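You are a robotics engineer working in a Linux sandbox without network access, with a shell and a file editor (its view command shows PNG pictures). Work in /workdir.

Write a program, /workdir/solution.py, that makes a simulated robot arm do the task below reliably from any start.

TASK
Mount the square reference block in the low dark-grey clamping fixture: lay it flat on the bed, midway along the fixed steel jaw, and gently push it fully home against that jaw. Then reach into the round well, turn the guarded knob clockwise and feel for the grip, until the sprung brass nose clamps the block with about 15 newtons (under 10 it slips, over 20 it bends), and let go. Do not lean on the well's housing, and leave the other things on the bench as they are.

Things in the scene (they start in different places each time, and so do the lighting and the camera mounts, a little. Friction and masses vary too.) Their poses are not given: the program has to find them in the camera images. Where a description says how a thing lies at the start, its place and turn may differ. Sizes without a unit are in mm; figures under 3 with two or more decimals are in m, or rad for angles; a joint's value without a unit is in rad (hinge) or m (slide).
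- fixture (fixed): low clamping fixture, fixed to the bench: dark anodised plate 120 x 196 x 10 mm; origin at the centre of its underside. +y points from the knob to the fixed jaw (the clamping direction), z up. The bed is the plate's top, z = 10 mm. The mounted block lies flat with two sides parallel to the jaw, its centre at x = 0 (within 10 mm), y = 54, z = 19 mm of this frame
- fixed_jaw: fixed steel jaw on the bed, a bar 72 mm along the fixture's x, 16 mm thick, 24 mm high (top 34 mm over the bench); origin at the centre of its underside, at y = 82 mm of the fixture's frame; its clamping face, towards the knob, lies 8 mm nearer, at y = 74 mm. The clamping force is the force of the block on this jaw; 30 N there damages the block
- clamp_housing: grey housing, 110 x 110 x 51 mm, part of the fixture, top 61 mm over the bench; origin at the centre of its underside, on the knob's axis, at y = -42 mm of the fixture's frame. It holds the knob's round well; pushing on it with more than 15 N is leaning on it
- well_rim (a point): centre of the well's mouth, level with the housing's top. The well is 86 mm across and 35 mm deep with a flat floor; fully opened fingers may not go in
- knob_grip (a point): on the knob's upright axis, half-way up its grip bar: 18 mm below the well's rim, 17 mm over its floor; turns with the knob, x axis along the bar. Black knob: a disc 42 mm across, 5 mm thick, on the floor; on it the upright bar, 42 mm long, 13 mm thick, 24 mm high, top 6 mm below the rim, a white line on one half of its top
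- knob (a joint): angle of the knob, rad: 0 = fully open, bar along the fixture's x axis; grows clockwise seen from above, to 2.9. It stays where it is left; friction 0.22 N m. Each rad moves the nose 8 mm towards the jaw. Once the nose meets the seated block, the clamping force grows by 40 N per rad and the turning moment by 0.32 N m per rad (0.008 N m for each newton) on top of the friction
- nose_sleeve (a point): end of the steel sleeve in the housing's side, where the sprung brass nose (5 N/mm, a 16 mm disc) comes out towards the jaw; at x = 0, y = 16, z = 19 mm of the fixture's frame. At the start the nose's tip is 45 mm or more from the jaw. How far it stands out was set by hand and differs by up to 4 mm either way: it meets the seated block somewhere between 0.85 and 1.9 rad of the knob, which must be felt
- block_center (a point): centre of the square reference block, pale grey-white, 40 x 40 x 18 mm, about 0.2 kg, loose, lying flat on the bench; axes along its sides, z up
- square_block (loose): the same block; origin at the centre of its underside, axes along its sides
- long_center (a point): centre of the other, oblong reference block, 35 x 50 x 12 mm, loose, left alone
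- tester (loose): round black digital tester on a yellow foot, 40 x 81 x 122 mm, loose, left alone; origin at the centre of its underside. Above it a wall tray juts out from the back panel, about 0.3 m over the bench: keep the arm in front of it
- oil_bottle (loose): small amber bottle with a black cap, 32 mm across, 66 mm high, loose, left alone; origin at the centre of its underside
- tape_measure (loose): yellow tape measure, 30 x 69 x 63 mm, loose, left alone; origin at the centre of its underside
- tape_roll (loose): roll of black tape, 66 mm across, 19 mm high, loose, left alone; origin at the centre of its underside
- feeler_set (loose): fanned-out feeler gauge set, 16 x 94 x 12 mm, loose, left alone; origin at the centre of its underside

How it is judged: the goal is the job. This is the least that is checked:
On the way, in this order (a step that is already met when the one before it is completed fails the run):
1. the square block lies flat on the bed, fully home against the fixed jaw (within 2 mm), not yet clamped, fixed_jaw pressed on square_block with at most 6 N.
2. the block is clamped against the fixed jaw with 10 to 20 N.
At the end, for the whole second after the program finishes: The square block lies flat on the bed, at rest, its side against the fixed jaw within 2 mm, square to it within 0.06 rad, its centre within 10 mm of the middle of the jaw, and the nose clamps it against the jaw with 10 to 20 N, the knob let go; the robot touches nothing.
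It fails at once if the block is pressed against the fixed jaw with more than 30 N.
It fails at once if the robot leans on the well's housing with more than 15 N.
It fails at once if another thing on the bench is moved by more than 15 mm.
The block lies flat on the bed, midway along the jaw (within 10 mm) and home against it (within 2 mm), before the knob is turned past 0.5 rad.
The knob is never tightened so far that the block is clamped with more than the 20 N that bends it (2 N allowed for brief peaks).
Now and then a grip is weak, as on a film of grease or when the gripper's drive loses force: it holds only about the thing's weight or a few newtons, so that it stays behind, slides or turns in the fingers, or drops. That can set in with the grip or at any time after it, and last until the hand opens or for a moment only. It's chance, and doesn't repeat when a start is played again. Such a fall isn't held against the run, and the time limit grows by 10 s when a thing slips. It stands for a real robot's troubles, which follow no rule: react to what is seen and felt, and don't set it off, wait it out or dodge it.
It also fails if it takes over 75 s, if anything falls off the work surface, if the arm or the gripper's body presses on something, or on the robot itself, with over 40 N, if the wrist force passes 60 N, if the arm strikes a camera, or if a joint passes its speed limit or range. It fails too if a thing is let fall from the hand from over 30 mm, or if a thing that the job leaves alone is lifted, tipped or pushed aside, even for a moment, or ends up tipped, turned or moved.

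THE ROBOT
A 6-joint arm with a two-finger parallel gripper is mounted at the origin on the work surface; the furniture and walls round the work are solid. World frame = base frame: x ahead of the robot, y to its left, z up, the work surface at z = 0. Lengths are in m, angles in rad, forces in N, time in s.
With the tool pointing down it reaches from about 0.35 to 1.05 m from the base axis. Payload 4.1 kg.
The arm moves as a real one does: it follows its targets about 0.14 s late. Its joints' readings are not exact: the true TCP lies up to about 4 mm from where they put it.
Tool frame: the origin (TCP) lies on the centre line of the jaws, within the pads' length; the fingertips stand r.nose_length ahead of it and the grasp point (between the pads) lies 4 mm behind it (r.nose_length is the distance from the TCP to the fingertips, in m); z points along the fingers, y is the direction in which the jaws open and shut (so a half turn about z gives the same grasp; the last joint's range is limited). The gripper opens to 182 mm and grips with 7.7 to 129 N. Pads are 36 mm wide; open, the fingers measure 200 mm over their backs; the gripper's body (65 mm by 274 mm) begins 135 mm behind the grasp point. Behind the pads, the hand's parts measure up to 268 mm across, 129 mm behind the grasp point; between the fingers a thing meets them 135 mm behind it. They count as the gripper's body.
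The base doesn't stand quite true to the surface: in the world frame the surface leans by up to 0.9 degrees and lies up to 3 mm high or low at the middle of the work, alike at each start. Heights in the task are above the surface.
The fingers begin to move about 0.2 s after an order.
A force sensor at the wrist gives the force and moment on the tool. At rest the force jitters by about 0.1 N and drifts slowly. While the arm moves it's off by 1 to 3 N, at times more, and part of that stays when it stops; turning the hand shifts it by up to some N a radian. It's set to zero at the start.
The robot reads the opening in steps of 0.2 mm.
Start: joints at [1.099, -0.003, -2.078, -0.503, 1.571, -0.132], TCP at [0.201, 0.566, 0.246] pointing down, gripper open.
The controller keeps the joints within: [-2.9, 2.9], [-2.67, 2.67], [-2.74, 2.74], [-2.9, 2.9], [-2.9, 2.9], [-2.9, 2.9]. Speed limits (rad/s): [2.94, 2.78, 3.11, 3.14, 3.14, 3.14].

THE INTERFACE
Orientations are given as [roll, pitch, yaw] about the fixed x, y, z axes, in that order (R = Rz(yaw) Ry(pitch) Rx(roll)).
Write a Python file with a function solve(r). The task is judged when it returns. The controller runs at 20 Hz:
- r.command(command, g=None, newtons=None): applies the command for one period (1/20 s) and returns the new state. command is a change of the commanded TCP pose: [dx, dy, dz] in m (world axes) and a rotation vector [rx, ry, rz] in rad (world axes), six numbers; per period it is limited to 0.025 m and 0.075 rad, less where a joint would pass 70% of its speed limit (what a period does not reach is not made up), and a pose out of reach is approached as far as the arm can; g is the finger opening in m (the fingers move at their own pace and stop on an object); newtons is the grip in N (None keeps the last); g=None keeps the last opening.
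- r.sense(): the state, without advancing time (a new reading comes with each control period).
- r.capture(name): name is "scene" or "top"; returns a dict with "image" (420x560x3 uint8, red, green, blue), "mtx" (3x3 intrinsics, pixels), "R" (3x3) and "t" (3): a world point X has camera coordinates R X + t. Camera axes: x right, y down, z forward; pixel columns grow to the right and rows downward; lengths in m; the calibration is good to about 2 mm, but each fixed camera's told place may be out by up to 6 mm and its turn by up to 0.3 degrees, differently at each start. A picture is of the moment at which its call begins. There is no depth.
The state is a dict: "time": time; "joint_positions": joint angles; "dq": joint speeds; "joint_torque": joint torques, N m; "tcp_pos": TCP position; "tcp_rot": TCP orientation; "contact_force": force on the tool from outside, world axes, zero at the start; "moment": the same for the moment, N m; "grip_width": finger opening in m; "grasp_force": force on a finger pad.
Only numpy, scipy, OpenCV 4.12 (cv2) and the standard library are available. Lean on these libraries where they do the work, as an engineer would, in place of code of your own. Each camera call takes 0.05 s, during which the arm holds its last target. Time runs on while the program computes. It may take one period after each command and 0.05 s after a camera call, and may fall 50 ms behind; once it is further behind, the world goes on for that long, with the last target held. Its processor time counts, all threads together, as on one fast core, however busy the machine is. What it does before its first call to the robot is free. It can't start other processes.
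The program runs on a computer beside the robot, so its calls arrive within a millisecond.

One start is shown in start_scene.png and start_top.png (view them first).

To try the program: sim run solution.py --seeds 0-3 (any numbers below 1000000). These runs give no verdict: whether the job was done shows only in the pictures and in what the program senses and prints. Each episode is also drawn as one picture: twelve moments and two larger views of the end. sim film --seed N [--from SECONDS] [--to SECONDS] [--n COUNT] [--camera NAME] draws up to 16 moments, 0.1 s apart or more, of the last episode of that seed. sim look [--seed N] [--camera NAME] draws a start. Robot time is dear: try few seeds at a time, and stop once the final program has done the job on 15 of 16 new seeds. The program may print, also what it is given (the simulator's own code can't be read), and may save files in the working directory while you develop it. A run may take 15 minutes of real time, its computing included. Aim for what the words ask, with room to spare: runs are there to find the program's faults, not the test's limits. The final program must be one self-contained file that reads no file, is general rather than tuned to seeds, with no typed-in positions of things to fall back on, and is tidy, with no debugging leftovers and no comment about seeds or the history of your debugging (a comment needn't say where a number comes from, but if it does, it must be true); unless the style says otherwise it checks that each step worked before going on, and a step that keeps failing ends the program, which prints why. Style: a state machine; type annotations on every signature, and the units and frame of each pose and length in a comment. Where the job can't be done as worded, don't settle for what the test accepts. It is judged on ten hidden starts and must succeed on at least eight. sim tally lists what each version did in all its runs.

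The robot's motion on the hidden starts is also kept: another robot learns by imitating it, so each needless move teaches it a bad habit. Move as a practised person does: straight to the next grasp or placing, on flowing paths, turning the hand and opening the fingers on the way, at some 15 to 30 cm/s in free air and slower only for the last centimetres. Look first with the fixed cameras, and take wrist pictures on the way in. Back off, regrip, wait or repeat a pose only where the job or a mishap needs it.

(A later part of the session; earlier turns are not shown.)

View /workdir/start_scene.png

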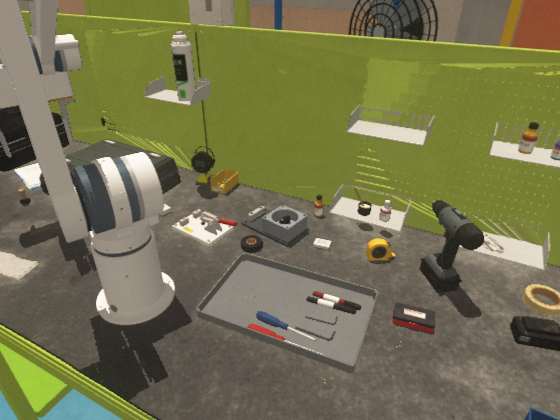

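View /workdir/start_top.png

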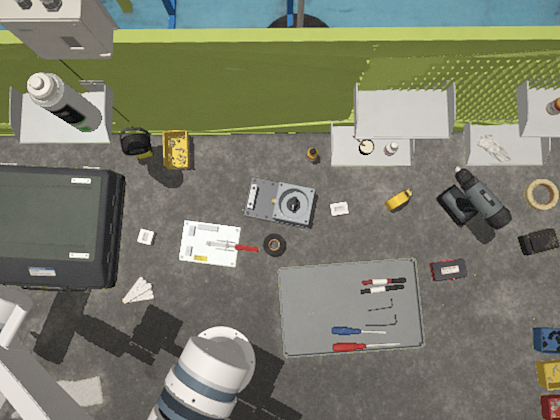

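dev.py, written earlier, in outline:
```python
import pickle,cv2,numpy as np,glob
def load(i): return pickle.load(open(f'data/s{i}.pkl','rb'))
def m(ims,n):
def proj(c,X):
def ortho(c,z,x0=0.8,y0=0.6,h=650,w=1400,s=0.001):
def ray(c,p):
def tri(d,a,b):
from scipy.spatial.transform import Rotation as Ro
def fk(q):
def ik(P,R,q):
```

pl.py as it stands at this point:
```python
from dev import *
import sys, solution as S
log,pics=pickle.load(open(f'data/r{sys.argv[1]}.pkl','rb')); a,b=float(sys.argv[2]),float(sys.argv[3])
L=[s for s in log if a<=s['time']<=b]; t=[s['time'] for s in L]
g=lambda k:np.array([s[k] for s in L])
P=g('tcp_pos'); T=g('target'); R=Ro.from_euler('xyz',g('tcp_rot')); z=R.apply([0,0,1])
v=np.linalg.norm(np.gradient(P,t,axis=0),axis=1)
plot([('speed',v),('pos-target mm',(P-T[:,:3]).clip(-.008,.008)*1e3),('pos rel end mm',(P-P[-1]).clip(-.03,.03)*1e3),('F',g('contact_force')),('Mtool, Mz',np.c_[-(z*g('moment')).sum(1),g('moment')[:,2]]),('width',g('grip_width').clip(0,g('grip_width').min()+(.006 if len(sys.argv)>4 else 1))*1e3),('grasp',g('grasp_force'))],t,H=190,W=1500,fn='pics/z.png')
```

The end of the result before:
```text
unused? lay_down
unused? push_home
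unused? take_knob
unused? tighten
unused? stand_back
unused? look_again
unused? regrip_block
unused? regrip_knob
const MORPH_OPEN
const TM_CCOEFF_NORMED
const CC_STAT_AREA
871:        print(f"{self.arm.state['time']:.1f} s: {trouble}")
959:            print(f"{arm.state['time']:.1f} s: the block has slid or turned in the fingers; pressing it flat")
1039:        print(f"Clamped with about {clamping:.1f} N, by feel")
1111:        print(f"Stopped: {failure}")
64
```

```bash
cd /workdir && sim run solution.py --seeds 200-207
```

```text
seed 200: ran (18.48 s, 0.48 s of it while the program computed)
  peaks (forces smoothed over 0.04 s; joint_speed as a share of its limit): {'wrist_N': 19.73, 'joint_speed': 0.58}
  printed:
    Clamped with about 14.5 N, by feel
seed 201: ran (16.67 s, 0.37 s of it while the program computed)
  peaks (forces smoothed over 0.04 s; joint_speed as a share of its limit): {'wrist_N': 16.09, 'joint_speed': 0.36}
  printed:
    Clamped with about 14.5 N, by feel
seed 202: ran (20.06 s, 0.26 s of it while the program computed)
  peaks (forces smoothed over 0.04 s; joint_speed as a share of its limit): {'wrist_N': 21.66, 'joint_speed': 0.36}
  printed:
    Clamped with about 14.5 N, by feel
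seed 203: ran (17.99 s, 0.39 s of it while the program computed)
  peaks (forces smoothed over 0.04 s; joint_speed as a share of its limit): {'wrist_N': 24.26, 'joint_speed': 0.36}
  printed:
    Clamped with about 14.6 N, by feel
seed 204: ran (18.36 s, 0.26 s of it while the program computed)
  peaks (forces smoothed over 0.04 s; joint_speed as a share of its limit): {'wrist_N': 25.59, 'joint_speed': 0.37}
  printed:
    Clamped with about 14.5 N, by feel
seed 205: ran (16.02 s, 0.28 s of it while the program computed)
  peaks (forces smoothed over 0.04 s; joint_speed as a share of its limit): {'wrist_N': 24.81, 'joint_speed': 0.57}
  printed:
    6.5 s: the block has slid or turned in the fingers; pressing it flat
    Clamped with about 14.6 N, by feel
seed 206: ran (19.1 s, 0.3 s of it while the program computed)
  peaks (forces smoothed over 0.04 s; joint_speed as a share of its limit): {'wrist_N': 24.38, 'joint_speed': 0.36}
  printed:
    Clamped with about 14.4 N, by feel
seed 207: ran (20.22 s, 0.17 s of it while the program computed)
  peaks (forces smoothed over 0.04 s; joint_speed as a share of its limit): {'wrist_N': 20.11, 'joint_speed': 0.36}
  printed:
    Clamped with about 14.4 N, by feel
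seed 200 drawn, picture: /workdir/pics/film_140_200.png
seed 201 drawn, picture: /workdir/pics/film_140_201.png
seed 202 drawn, picture: /workdir/pics/film_140_202.png
seed 203 drawn, picture: /workdir/pics/film_140_203.png
seed 204 drawn, picture: /workdir/pics/film_140_204.png
seed 205 drawn, picture: /workdir/pics/film_140_205.png
seed 206 drawn, picture: /workdir/pics/film_140_206.png
seed 207 drawn, picture: /workdir/pics/film_140_207.png
8 run
```

View /workdir/pics/film_140_205.png

```bash
cd /workdir && python3 -c "
import cv2;print(cv2.imread('pics/film_140_205.png').shape)"; sim film --help; sim look --help
```

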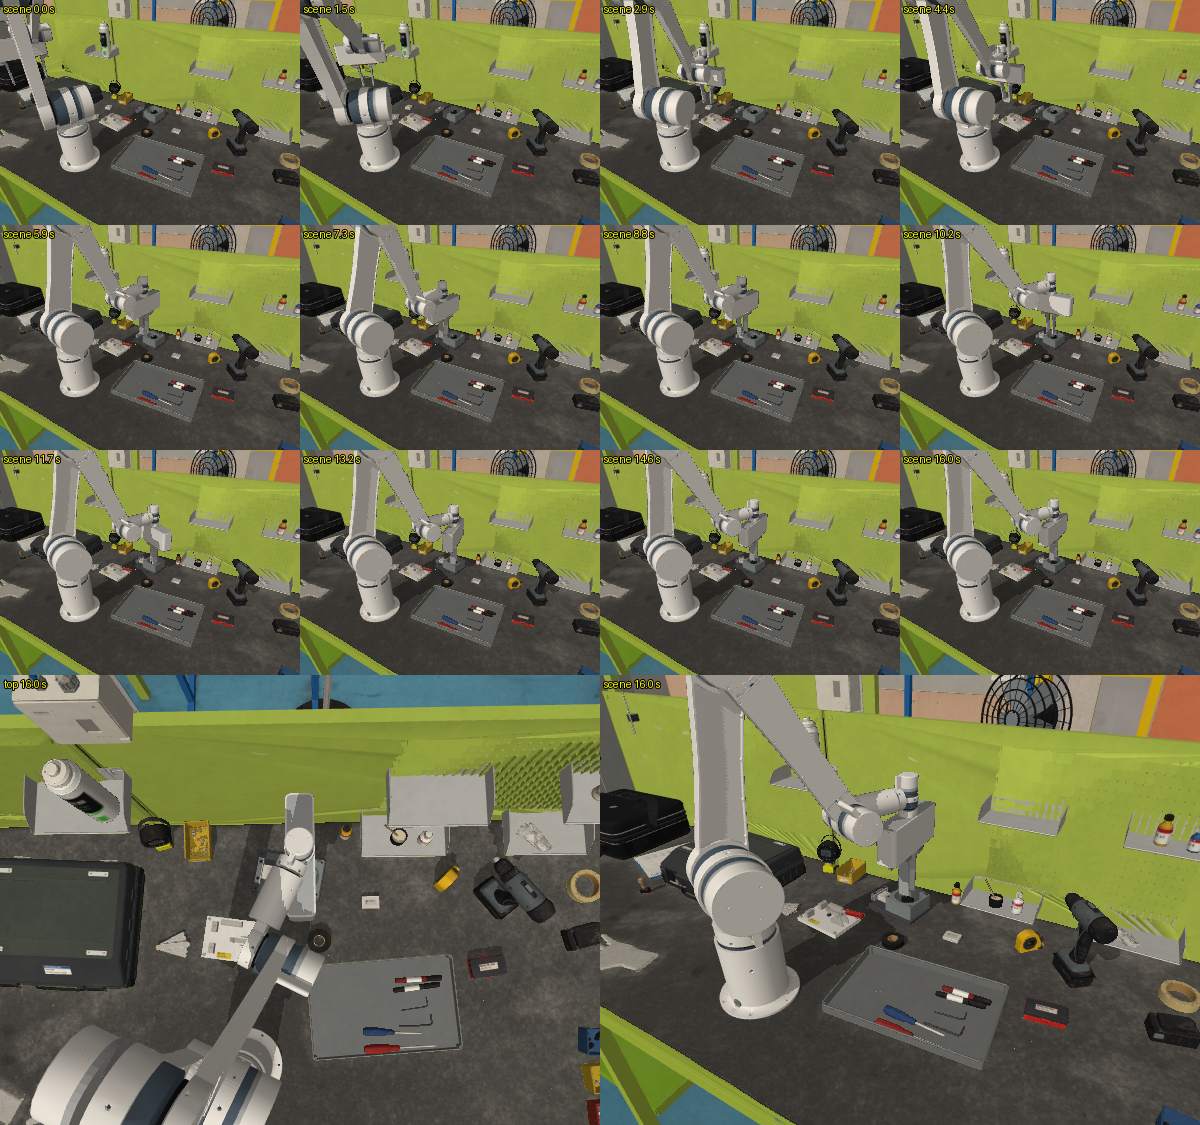

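```text
(1125, 1200, 3)
usage: sim film [-h] [--seed SEED] [--from START] [--to STOP] [--n N]
                [--camera CAMERA]

options:
  -h, --help       show this help message and exit
  --seed SEED
  --from START
  --to STOP
  --n N
  --camera CAMERA
usage: sim look [-h] [--seed SEED] [--camera CAMERA]

options:
  -h, --help       show this help message and exit
  --seed SEED
  --camera CAMERA
```

```bash
cd /workdir && for s in 200 201 202 203 204 205 206 207; do sim film --seed $s --n 2 --camera top; done; ls -t pics | head -3; python3 -c "
import cv2,glob,os
f=max(glob.glob('pics/*'),key=os.path.getmtime);print(f,cv2.imread(f).shape)"
cat > ends.py <<'E'
import cv2,sys,glob,numpy as np
from dev import m
o=[]
for f in sys.argv[1:]:
    im=cv2.imread(f)
    a=im[830:930,215:345]; b=im[845:945,820:950]
    c=np.hstack([cv2.resize(x,None,fx=3.6,fy=3.6,interpolation=cv2.INTER_CUBIC) for x in (a,b)])
    c=(255*(c/255.)**.75).astype(np.uint8); cv2.putText(c,f[-7:-4],(5,20),0,.7,(0,255,255),2); o.append(c)
cv2.imwrite('pics/z.png',m(o,2))
E
python3 ends.py pics/film_140_20?.png
```

View /workdir/pics/z.png

```text
picture: /workdir/pics/part_0_200.png
picture: /workdir/pics/part_1_201.png
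picture: /workdir/pics/part_2_202.png
picture: /workdir/pics/part_3_203.png
picture: /workdir/pics/part_4_204.png
picture: /workdir/pics/part_5_205.png
picture: /workdir/pics/part_6_206.png
picture: /workdir/pics/part_7_207.png
part_7_207.png
part_6_206.png
part_5_205.png
pics/part_7_207.png (450, 1200, 3)
```

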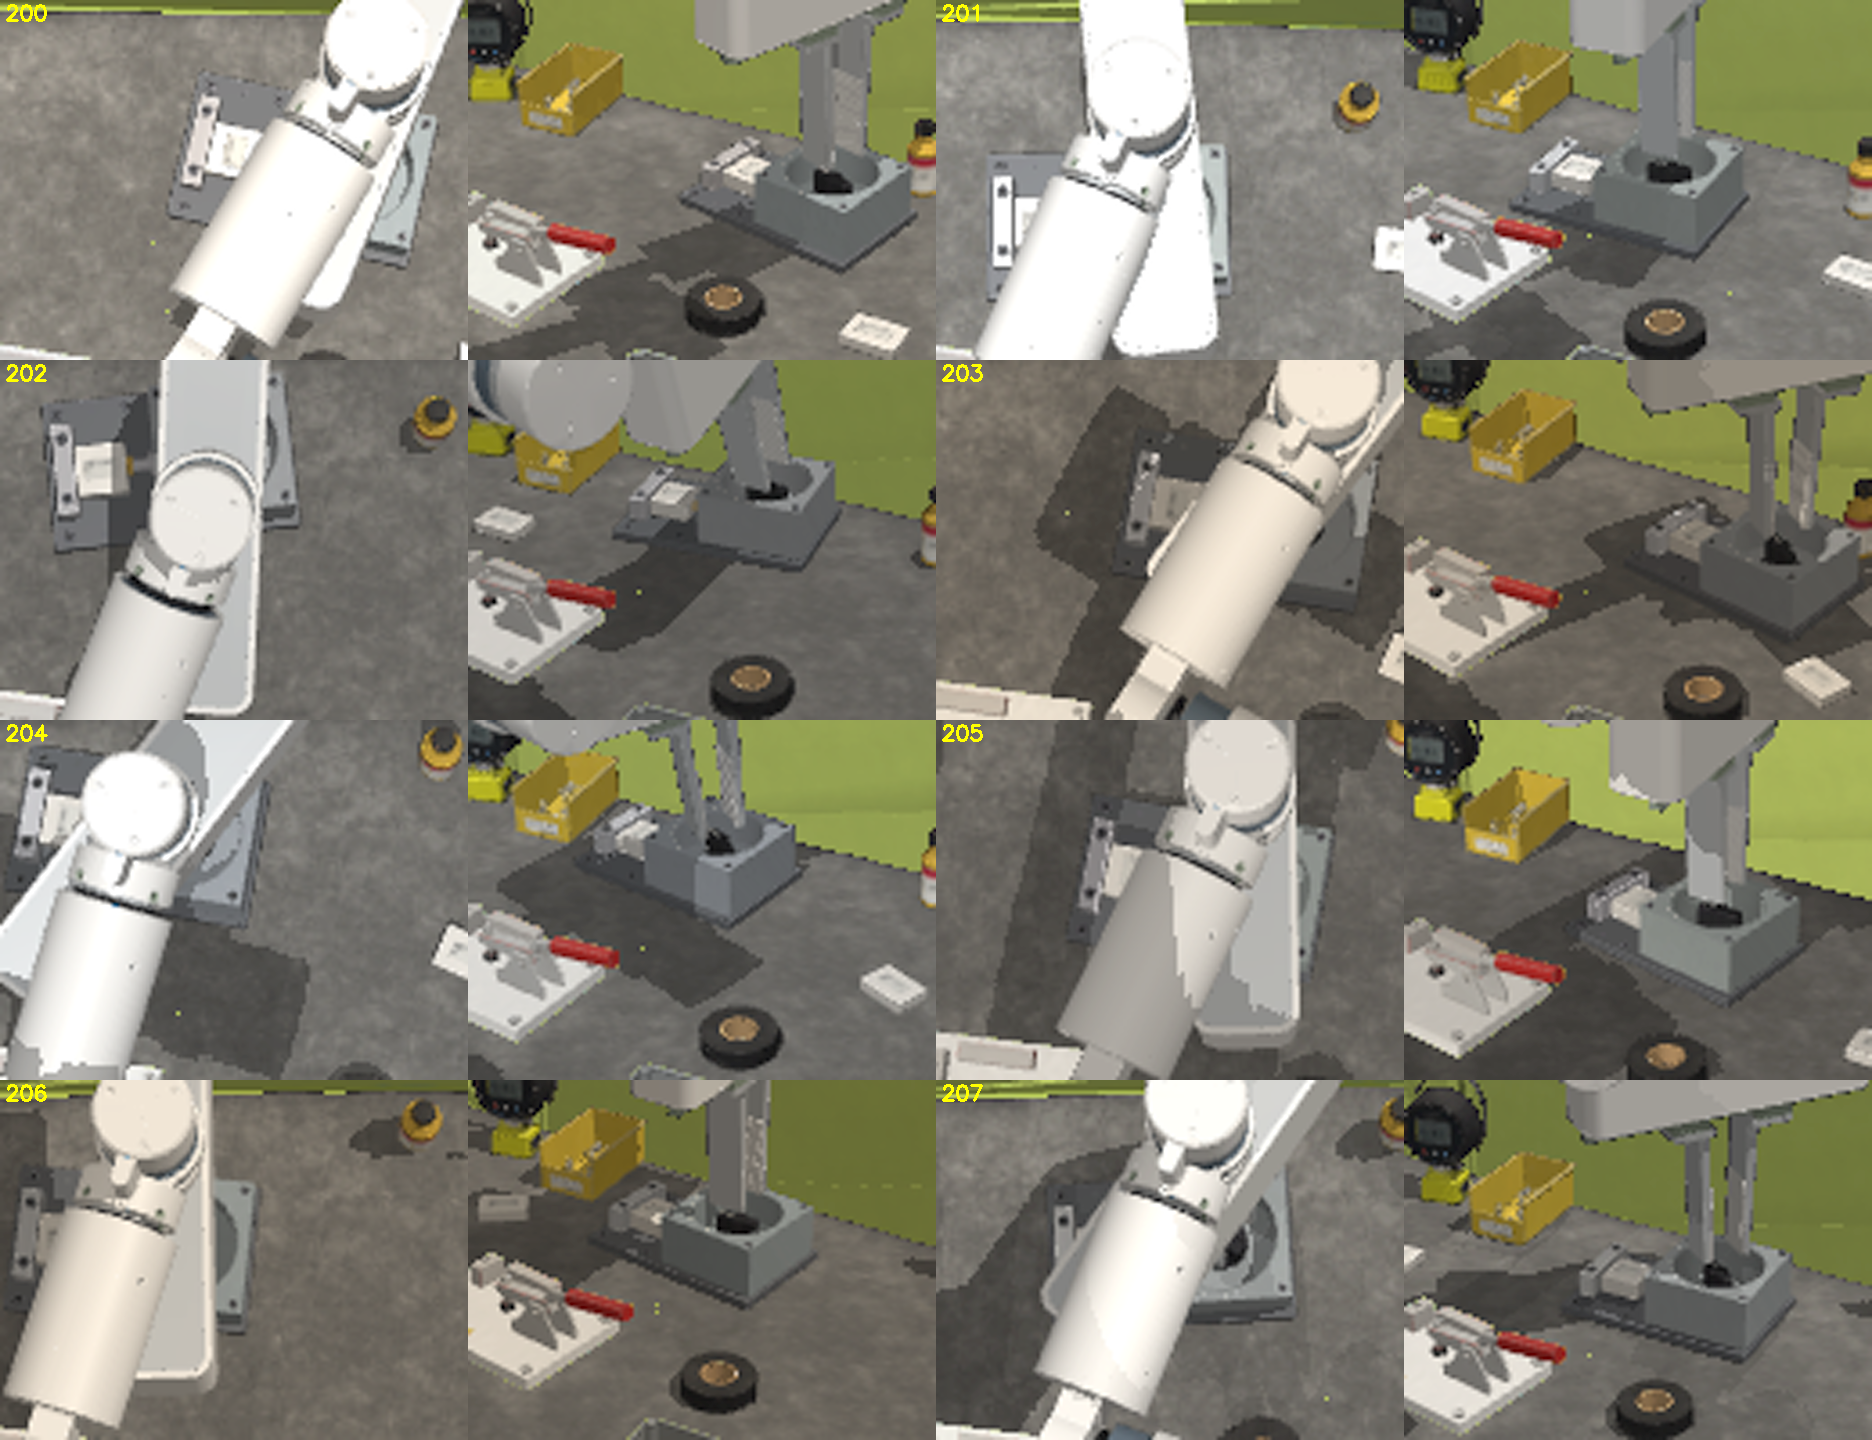

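```bash
cd /workdir && sim run solution.py --seeds 208-215 | grep -v -e printed: ; for s in 208 209 210 211 212 213 214 215; do sim film --seed $s --n 2 --camera top; done; python3 ends.py $(ls pics/film_*_20[89].png pics/film_*_21[0-5].png); cp pics/z.png pics/z1.png; python3 - <<'E'
import cv2,glob,numpy as np
from dev import m
o=[]
for f in sorted(glob.glob('pics/part_*_2[01]?.png'),key=lambda f:f[-7:]):
    im=cv2.imread(f); a,b=im[:,:600],im[:,600:]
    g=lambda x:cv2.cvtColor(x,cv2.COLOR_BGR2GRAY)
    c=np.dstack([g(b),g(b),g(a)])[120:320,100:570].copy(); cv2.putText(c,f[-7:-4],(5,20),0,.6,(0,255,255),2); o.append(c)
cv2.imwrite('pics/z.png',m(o,4))
E
```

View /workdir/pics/z1.png

View /workdir/pics/z.png

```text
seed 208: ran (19.62 s, 0.42 s of it while the program computed)
  peaks (forces smoothed over 0.04 s; joint_speed as a share of its limit): {'wrist_N': 11.16, 'joint_speed': 0.36}
    Clamped with about 14.4 N, by feel
seed 209: ran (18.27 s, 0.28 s of it while the program computed)
  peaks (forces smoothed over 0.04 s; joint_speed as a share of its limit): {'wrist_N': 19.99, 'joint_speed': 0.36}
    Clamped with about 14.5 N, by feel
seed 210: ran (18.59 s, 0.29 s of it while the program computed)
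  peaks (forces smoothed over 0.04 s; joint_speed as a share of its limit): {'wrist_N': 19.32, 'joint_speed': 0.36}
    Clamped with about 14.5 N, by feel
seed 211: ran (18.46 s, 0.36 s of it while the program computed)
  peaks (forces smoothed over 0.04 s; joint_speed as a share of its limit): {'wrist_N': 18.5, 'joint_speed': 0.38}
    Clamped with about 14.6 N, by feel
seed 212: ran (19.28 s, 0.28 s of it while the program computed)
  peaks (forces smoothed over 0.04 s; joint_speed as a share of its limit): {'wrist_N': 32.65, 'joint_speed': 0.37}
    Clamped with about 14.5 N, by feel
seed 213: ran (17.57 s, 0.32 s of it while the program computed)
  peaks (forces smoothed over 0.04 s; joint_speed as a share of its limit): {'wrist_N': 21.34, 'joint_speed': 0.36}
    Clamped with about 14.5 N, by feel
seed 214: ran (22.41 s, 0.66 s of it while the program computed)
  peaks (forces smoothed over 0.04 s; joint_speed as a share of its limit): {'wrist_N': 33.98, 'joint_speed': 0.29}
    9.4 s: the jaw was not felt
    11.1 s: the block's seat needs a look
    Clamped with about 14.5 N, by feel
seed 215: ran (17.14 s, 0.29 s of it while the program computed)
  peaks (forces smoothed over 0.04 s; joint_speed as a share of its limit): {'wrist_N': 20.74, 'joint_speed': 0.44}
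    Clamped with about 14.5 N, by feel
seed 208 drawn, picture: /workdir/pics/film_148_208.png
seed 209 drawn, picture: /workdir/pics/film_148_209.png
seed 210 drawn, picture: /workdir/pics/film_148_210.png
seed 211 drawn, picture: /workdir/pics/film_148_211.png
seed 212 drawn, picture: /workdir/pics/film_148_212.png
seed 213 drawn, picture: /workdir/pics/film_148_213.png
seed 214 drawn, picture: /workdir/pics/film_148_214.png
seed 215 drawn, picture: /workdir/pics/film_148_215.png
8 run
picture: /workdir/pics/part_8_208.png
picture: /workdir/pics/part_9_209.png
picture: /workdir/pics/part_10_210.png
picture: /workdir/pics/part_11_211.png
picture: /workdir/pics/part_12_212.png
picture: /workdir/pics/part_13_213.png
picture: /workdir/pics/part_14_214.png
picture: /workdir/pics/part_15_215.png
```

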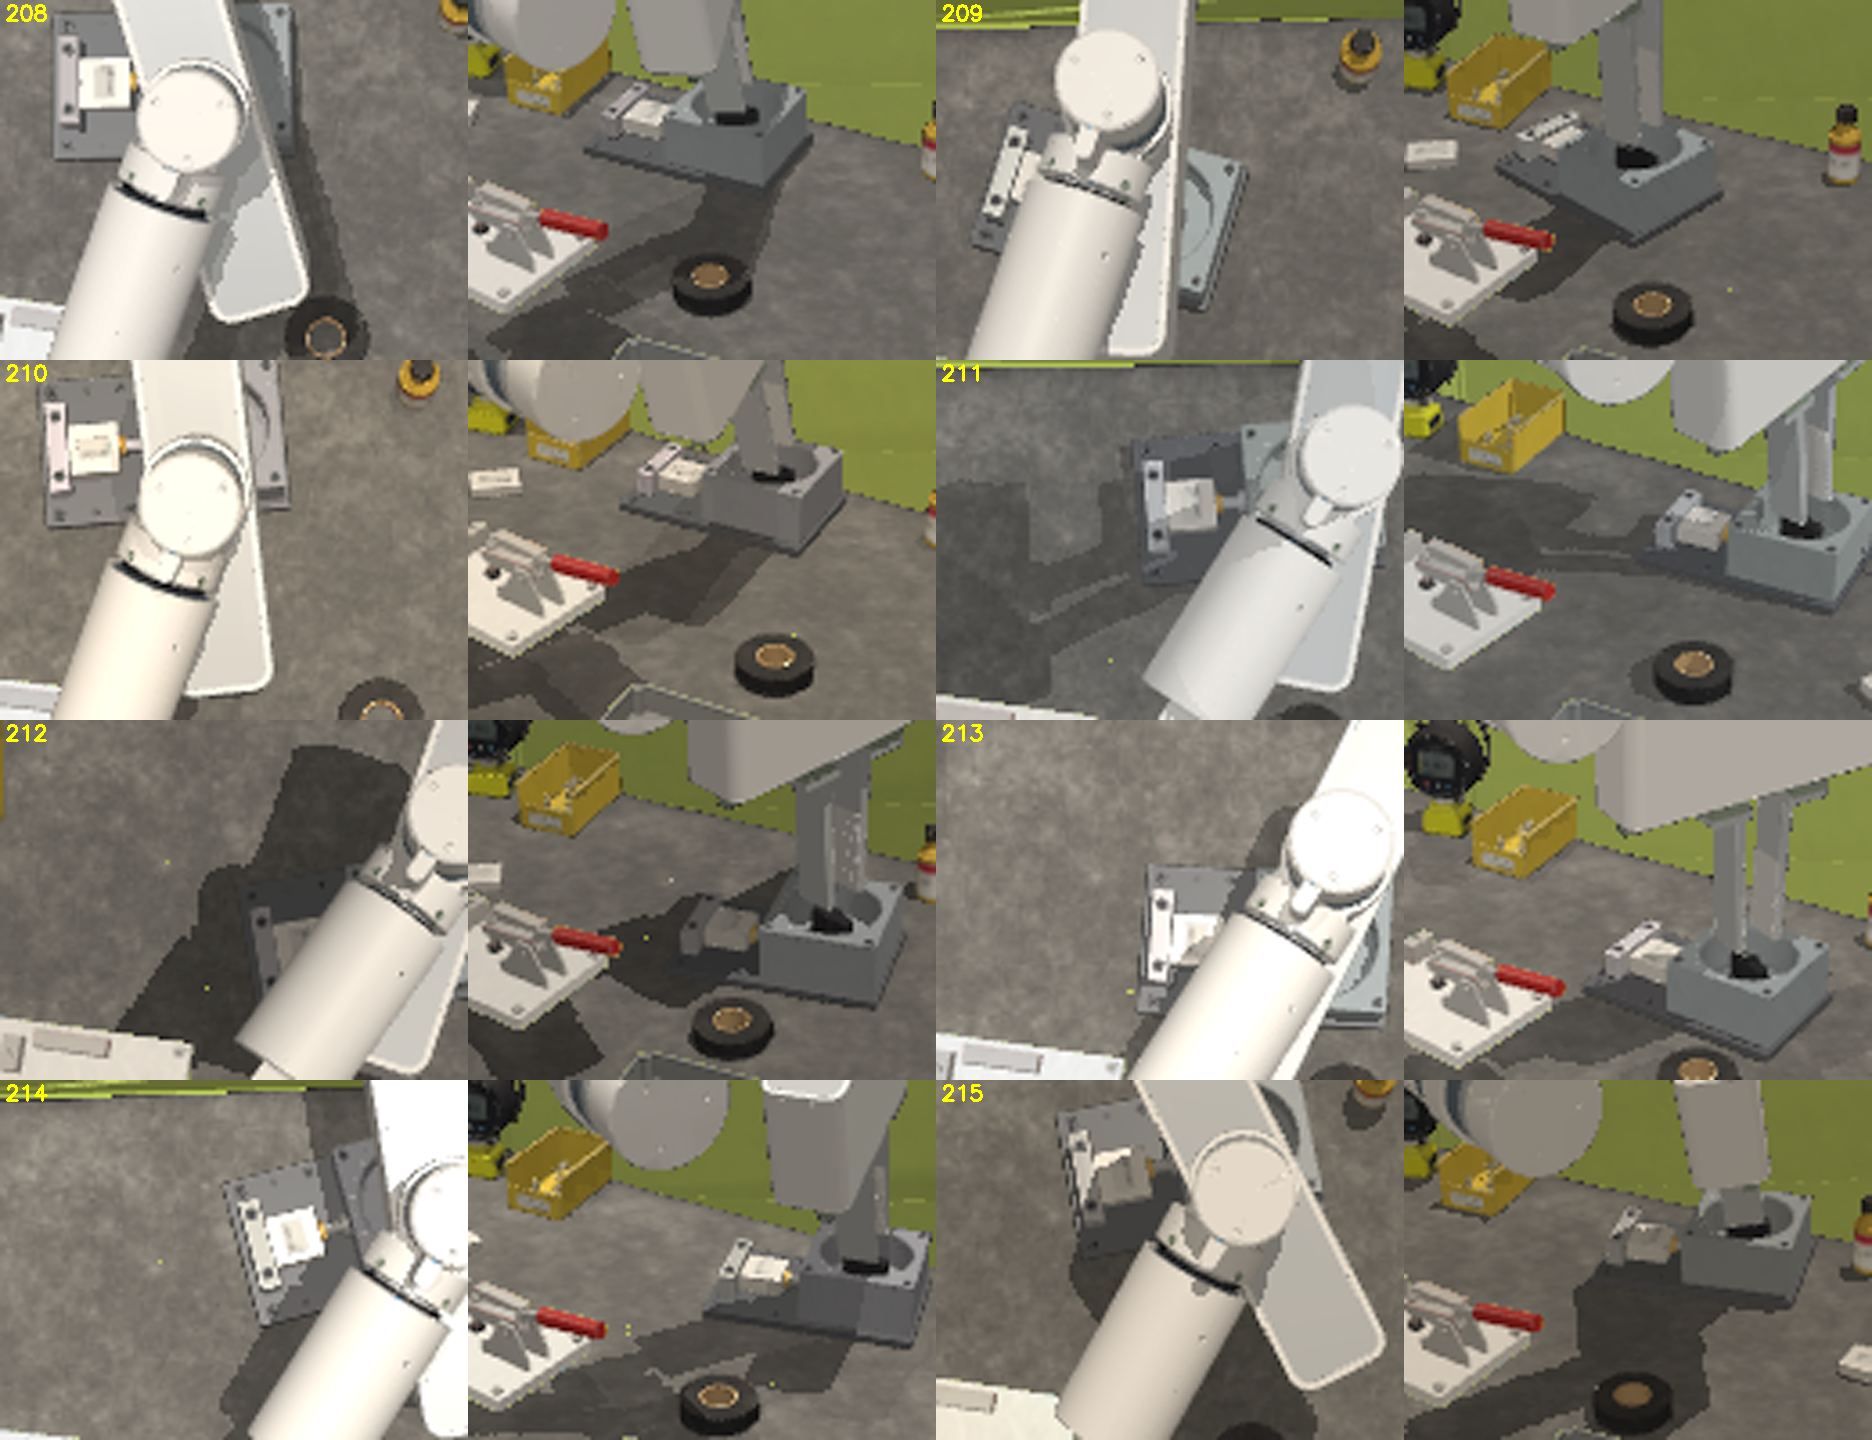

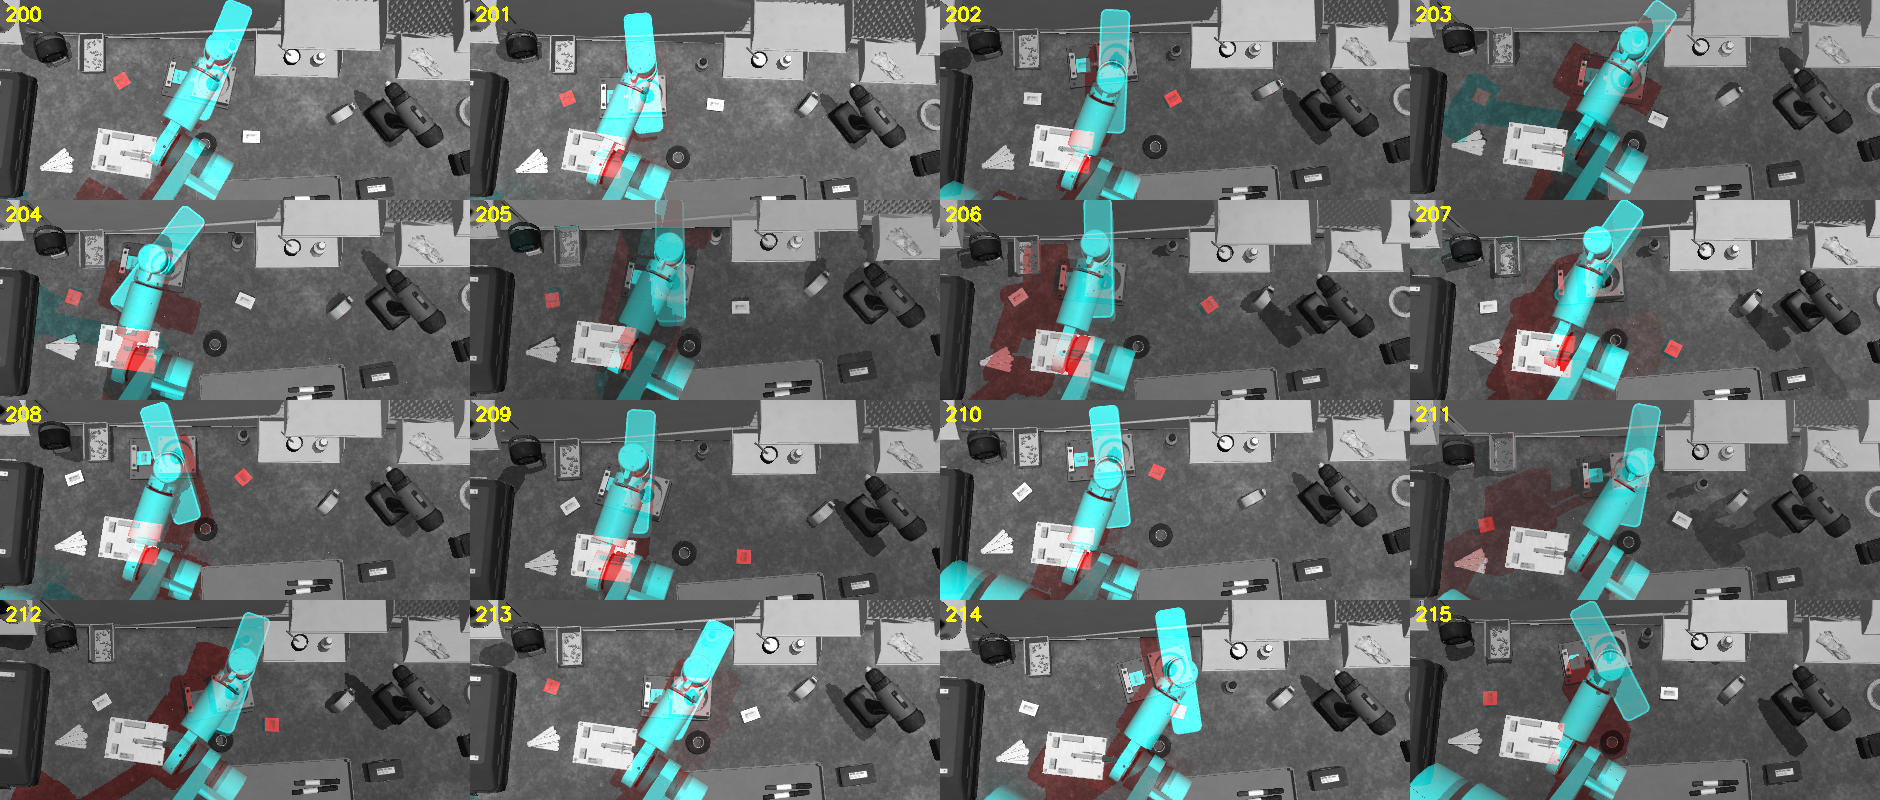

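```bash
cd /workdir && sim tally | cut -c1-220 | tail -70; grep -c DEV solution.py; grep -n -e 'open(' -e '^import' -e '^from' solution.py
```

```text
versions 1-9: 82 runs
version 10, devrun.py: 1 runs, on seeds 6; peak wrist force 20 N, highest fall 0 mm, largest shift of a thing to be left alone 0 mm
version 11, devrun.py: 8 runs, on seeds 3,16-22; peak wrist force 29 N, highest fall 1 mm, largest shift of a thing to be left alone 67 mm
version 12, devrun.py: 3 runs, on seeds 2,11,14; peak wrist force 39 N, highest fall 0 mm, largest shift of a thing to be left alone 0 mm
version 13, devrun.py: 4 runs, on seeds 0,15,17,20; peak wrist force 26 N, highest fall 2 mm, largest shift of a thing to be left alone 0 mm
version 14, devrun.py: 8 runs, on seeds 23-30; peak wrist force 35 N, highest fall 0 mm, largest shift of a thing to be left alone 0 mm
version 15, devrun.py: 4 runs, on seeds 103,120-121,133; peak wrist force 46 N, highest fall 2 mm, largest shift of a thing to be left alone 0 mm
version 16, devrun.py: 4 runs, on seeds 113,115,120,139; peak wrist force 41 N, highest fall 0 mm, largest shift of a thing to be left alone 0 mm
version 17, devrun.py: 4 runs, on seeds 0,107,112,120; peak wrist force 29 N, highest fall 0 mm, largest shift of a thing to be left alone 0 mm
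version 18, devrun.py: 6 runs, on seeds 1-2,5,7,9-10; peak wrist force 24 N, highest fall 29 mm, largest shift of a thing to be left alone 0 mm
version 19, devrun.py: 4 runs, on seeds 8,11,13-14; peak wrist force 45 N, highest fall 0 mm, largest shift of a thing to be left alone 0 mm
version 20, devrun.py: 4 runs, on seeds 8,11,13-14; peak wrist force 45 N, highest fall 0 mm, largest shift of a thing to be left alone 0 mm
version 21, solution.py as it stands: 16 runs, on seeds 200-215; peak wrist force 34 N, highest fall 0 mm, largest shift of a thing to be left alone 0 mm
0
13:from __future__ import annotations
15:import itertools
16:from collections import Counter
17:from dataclasses import dataclass
18:from enum import Enum, auto
19:from typing import Any, Callable, Iterator, Sequence
21:import cv2
22:import numpy as np
23:from scipy import ndimage, optimize
24:from scipy.spatial.transform import Rotation
```

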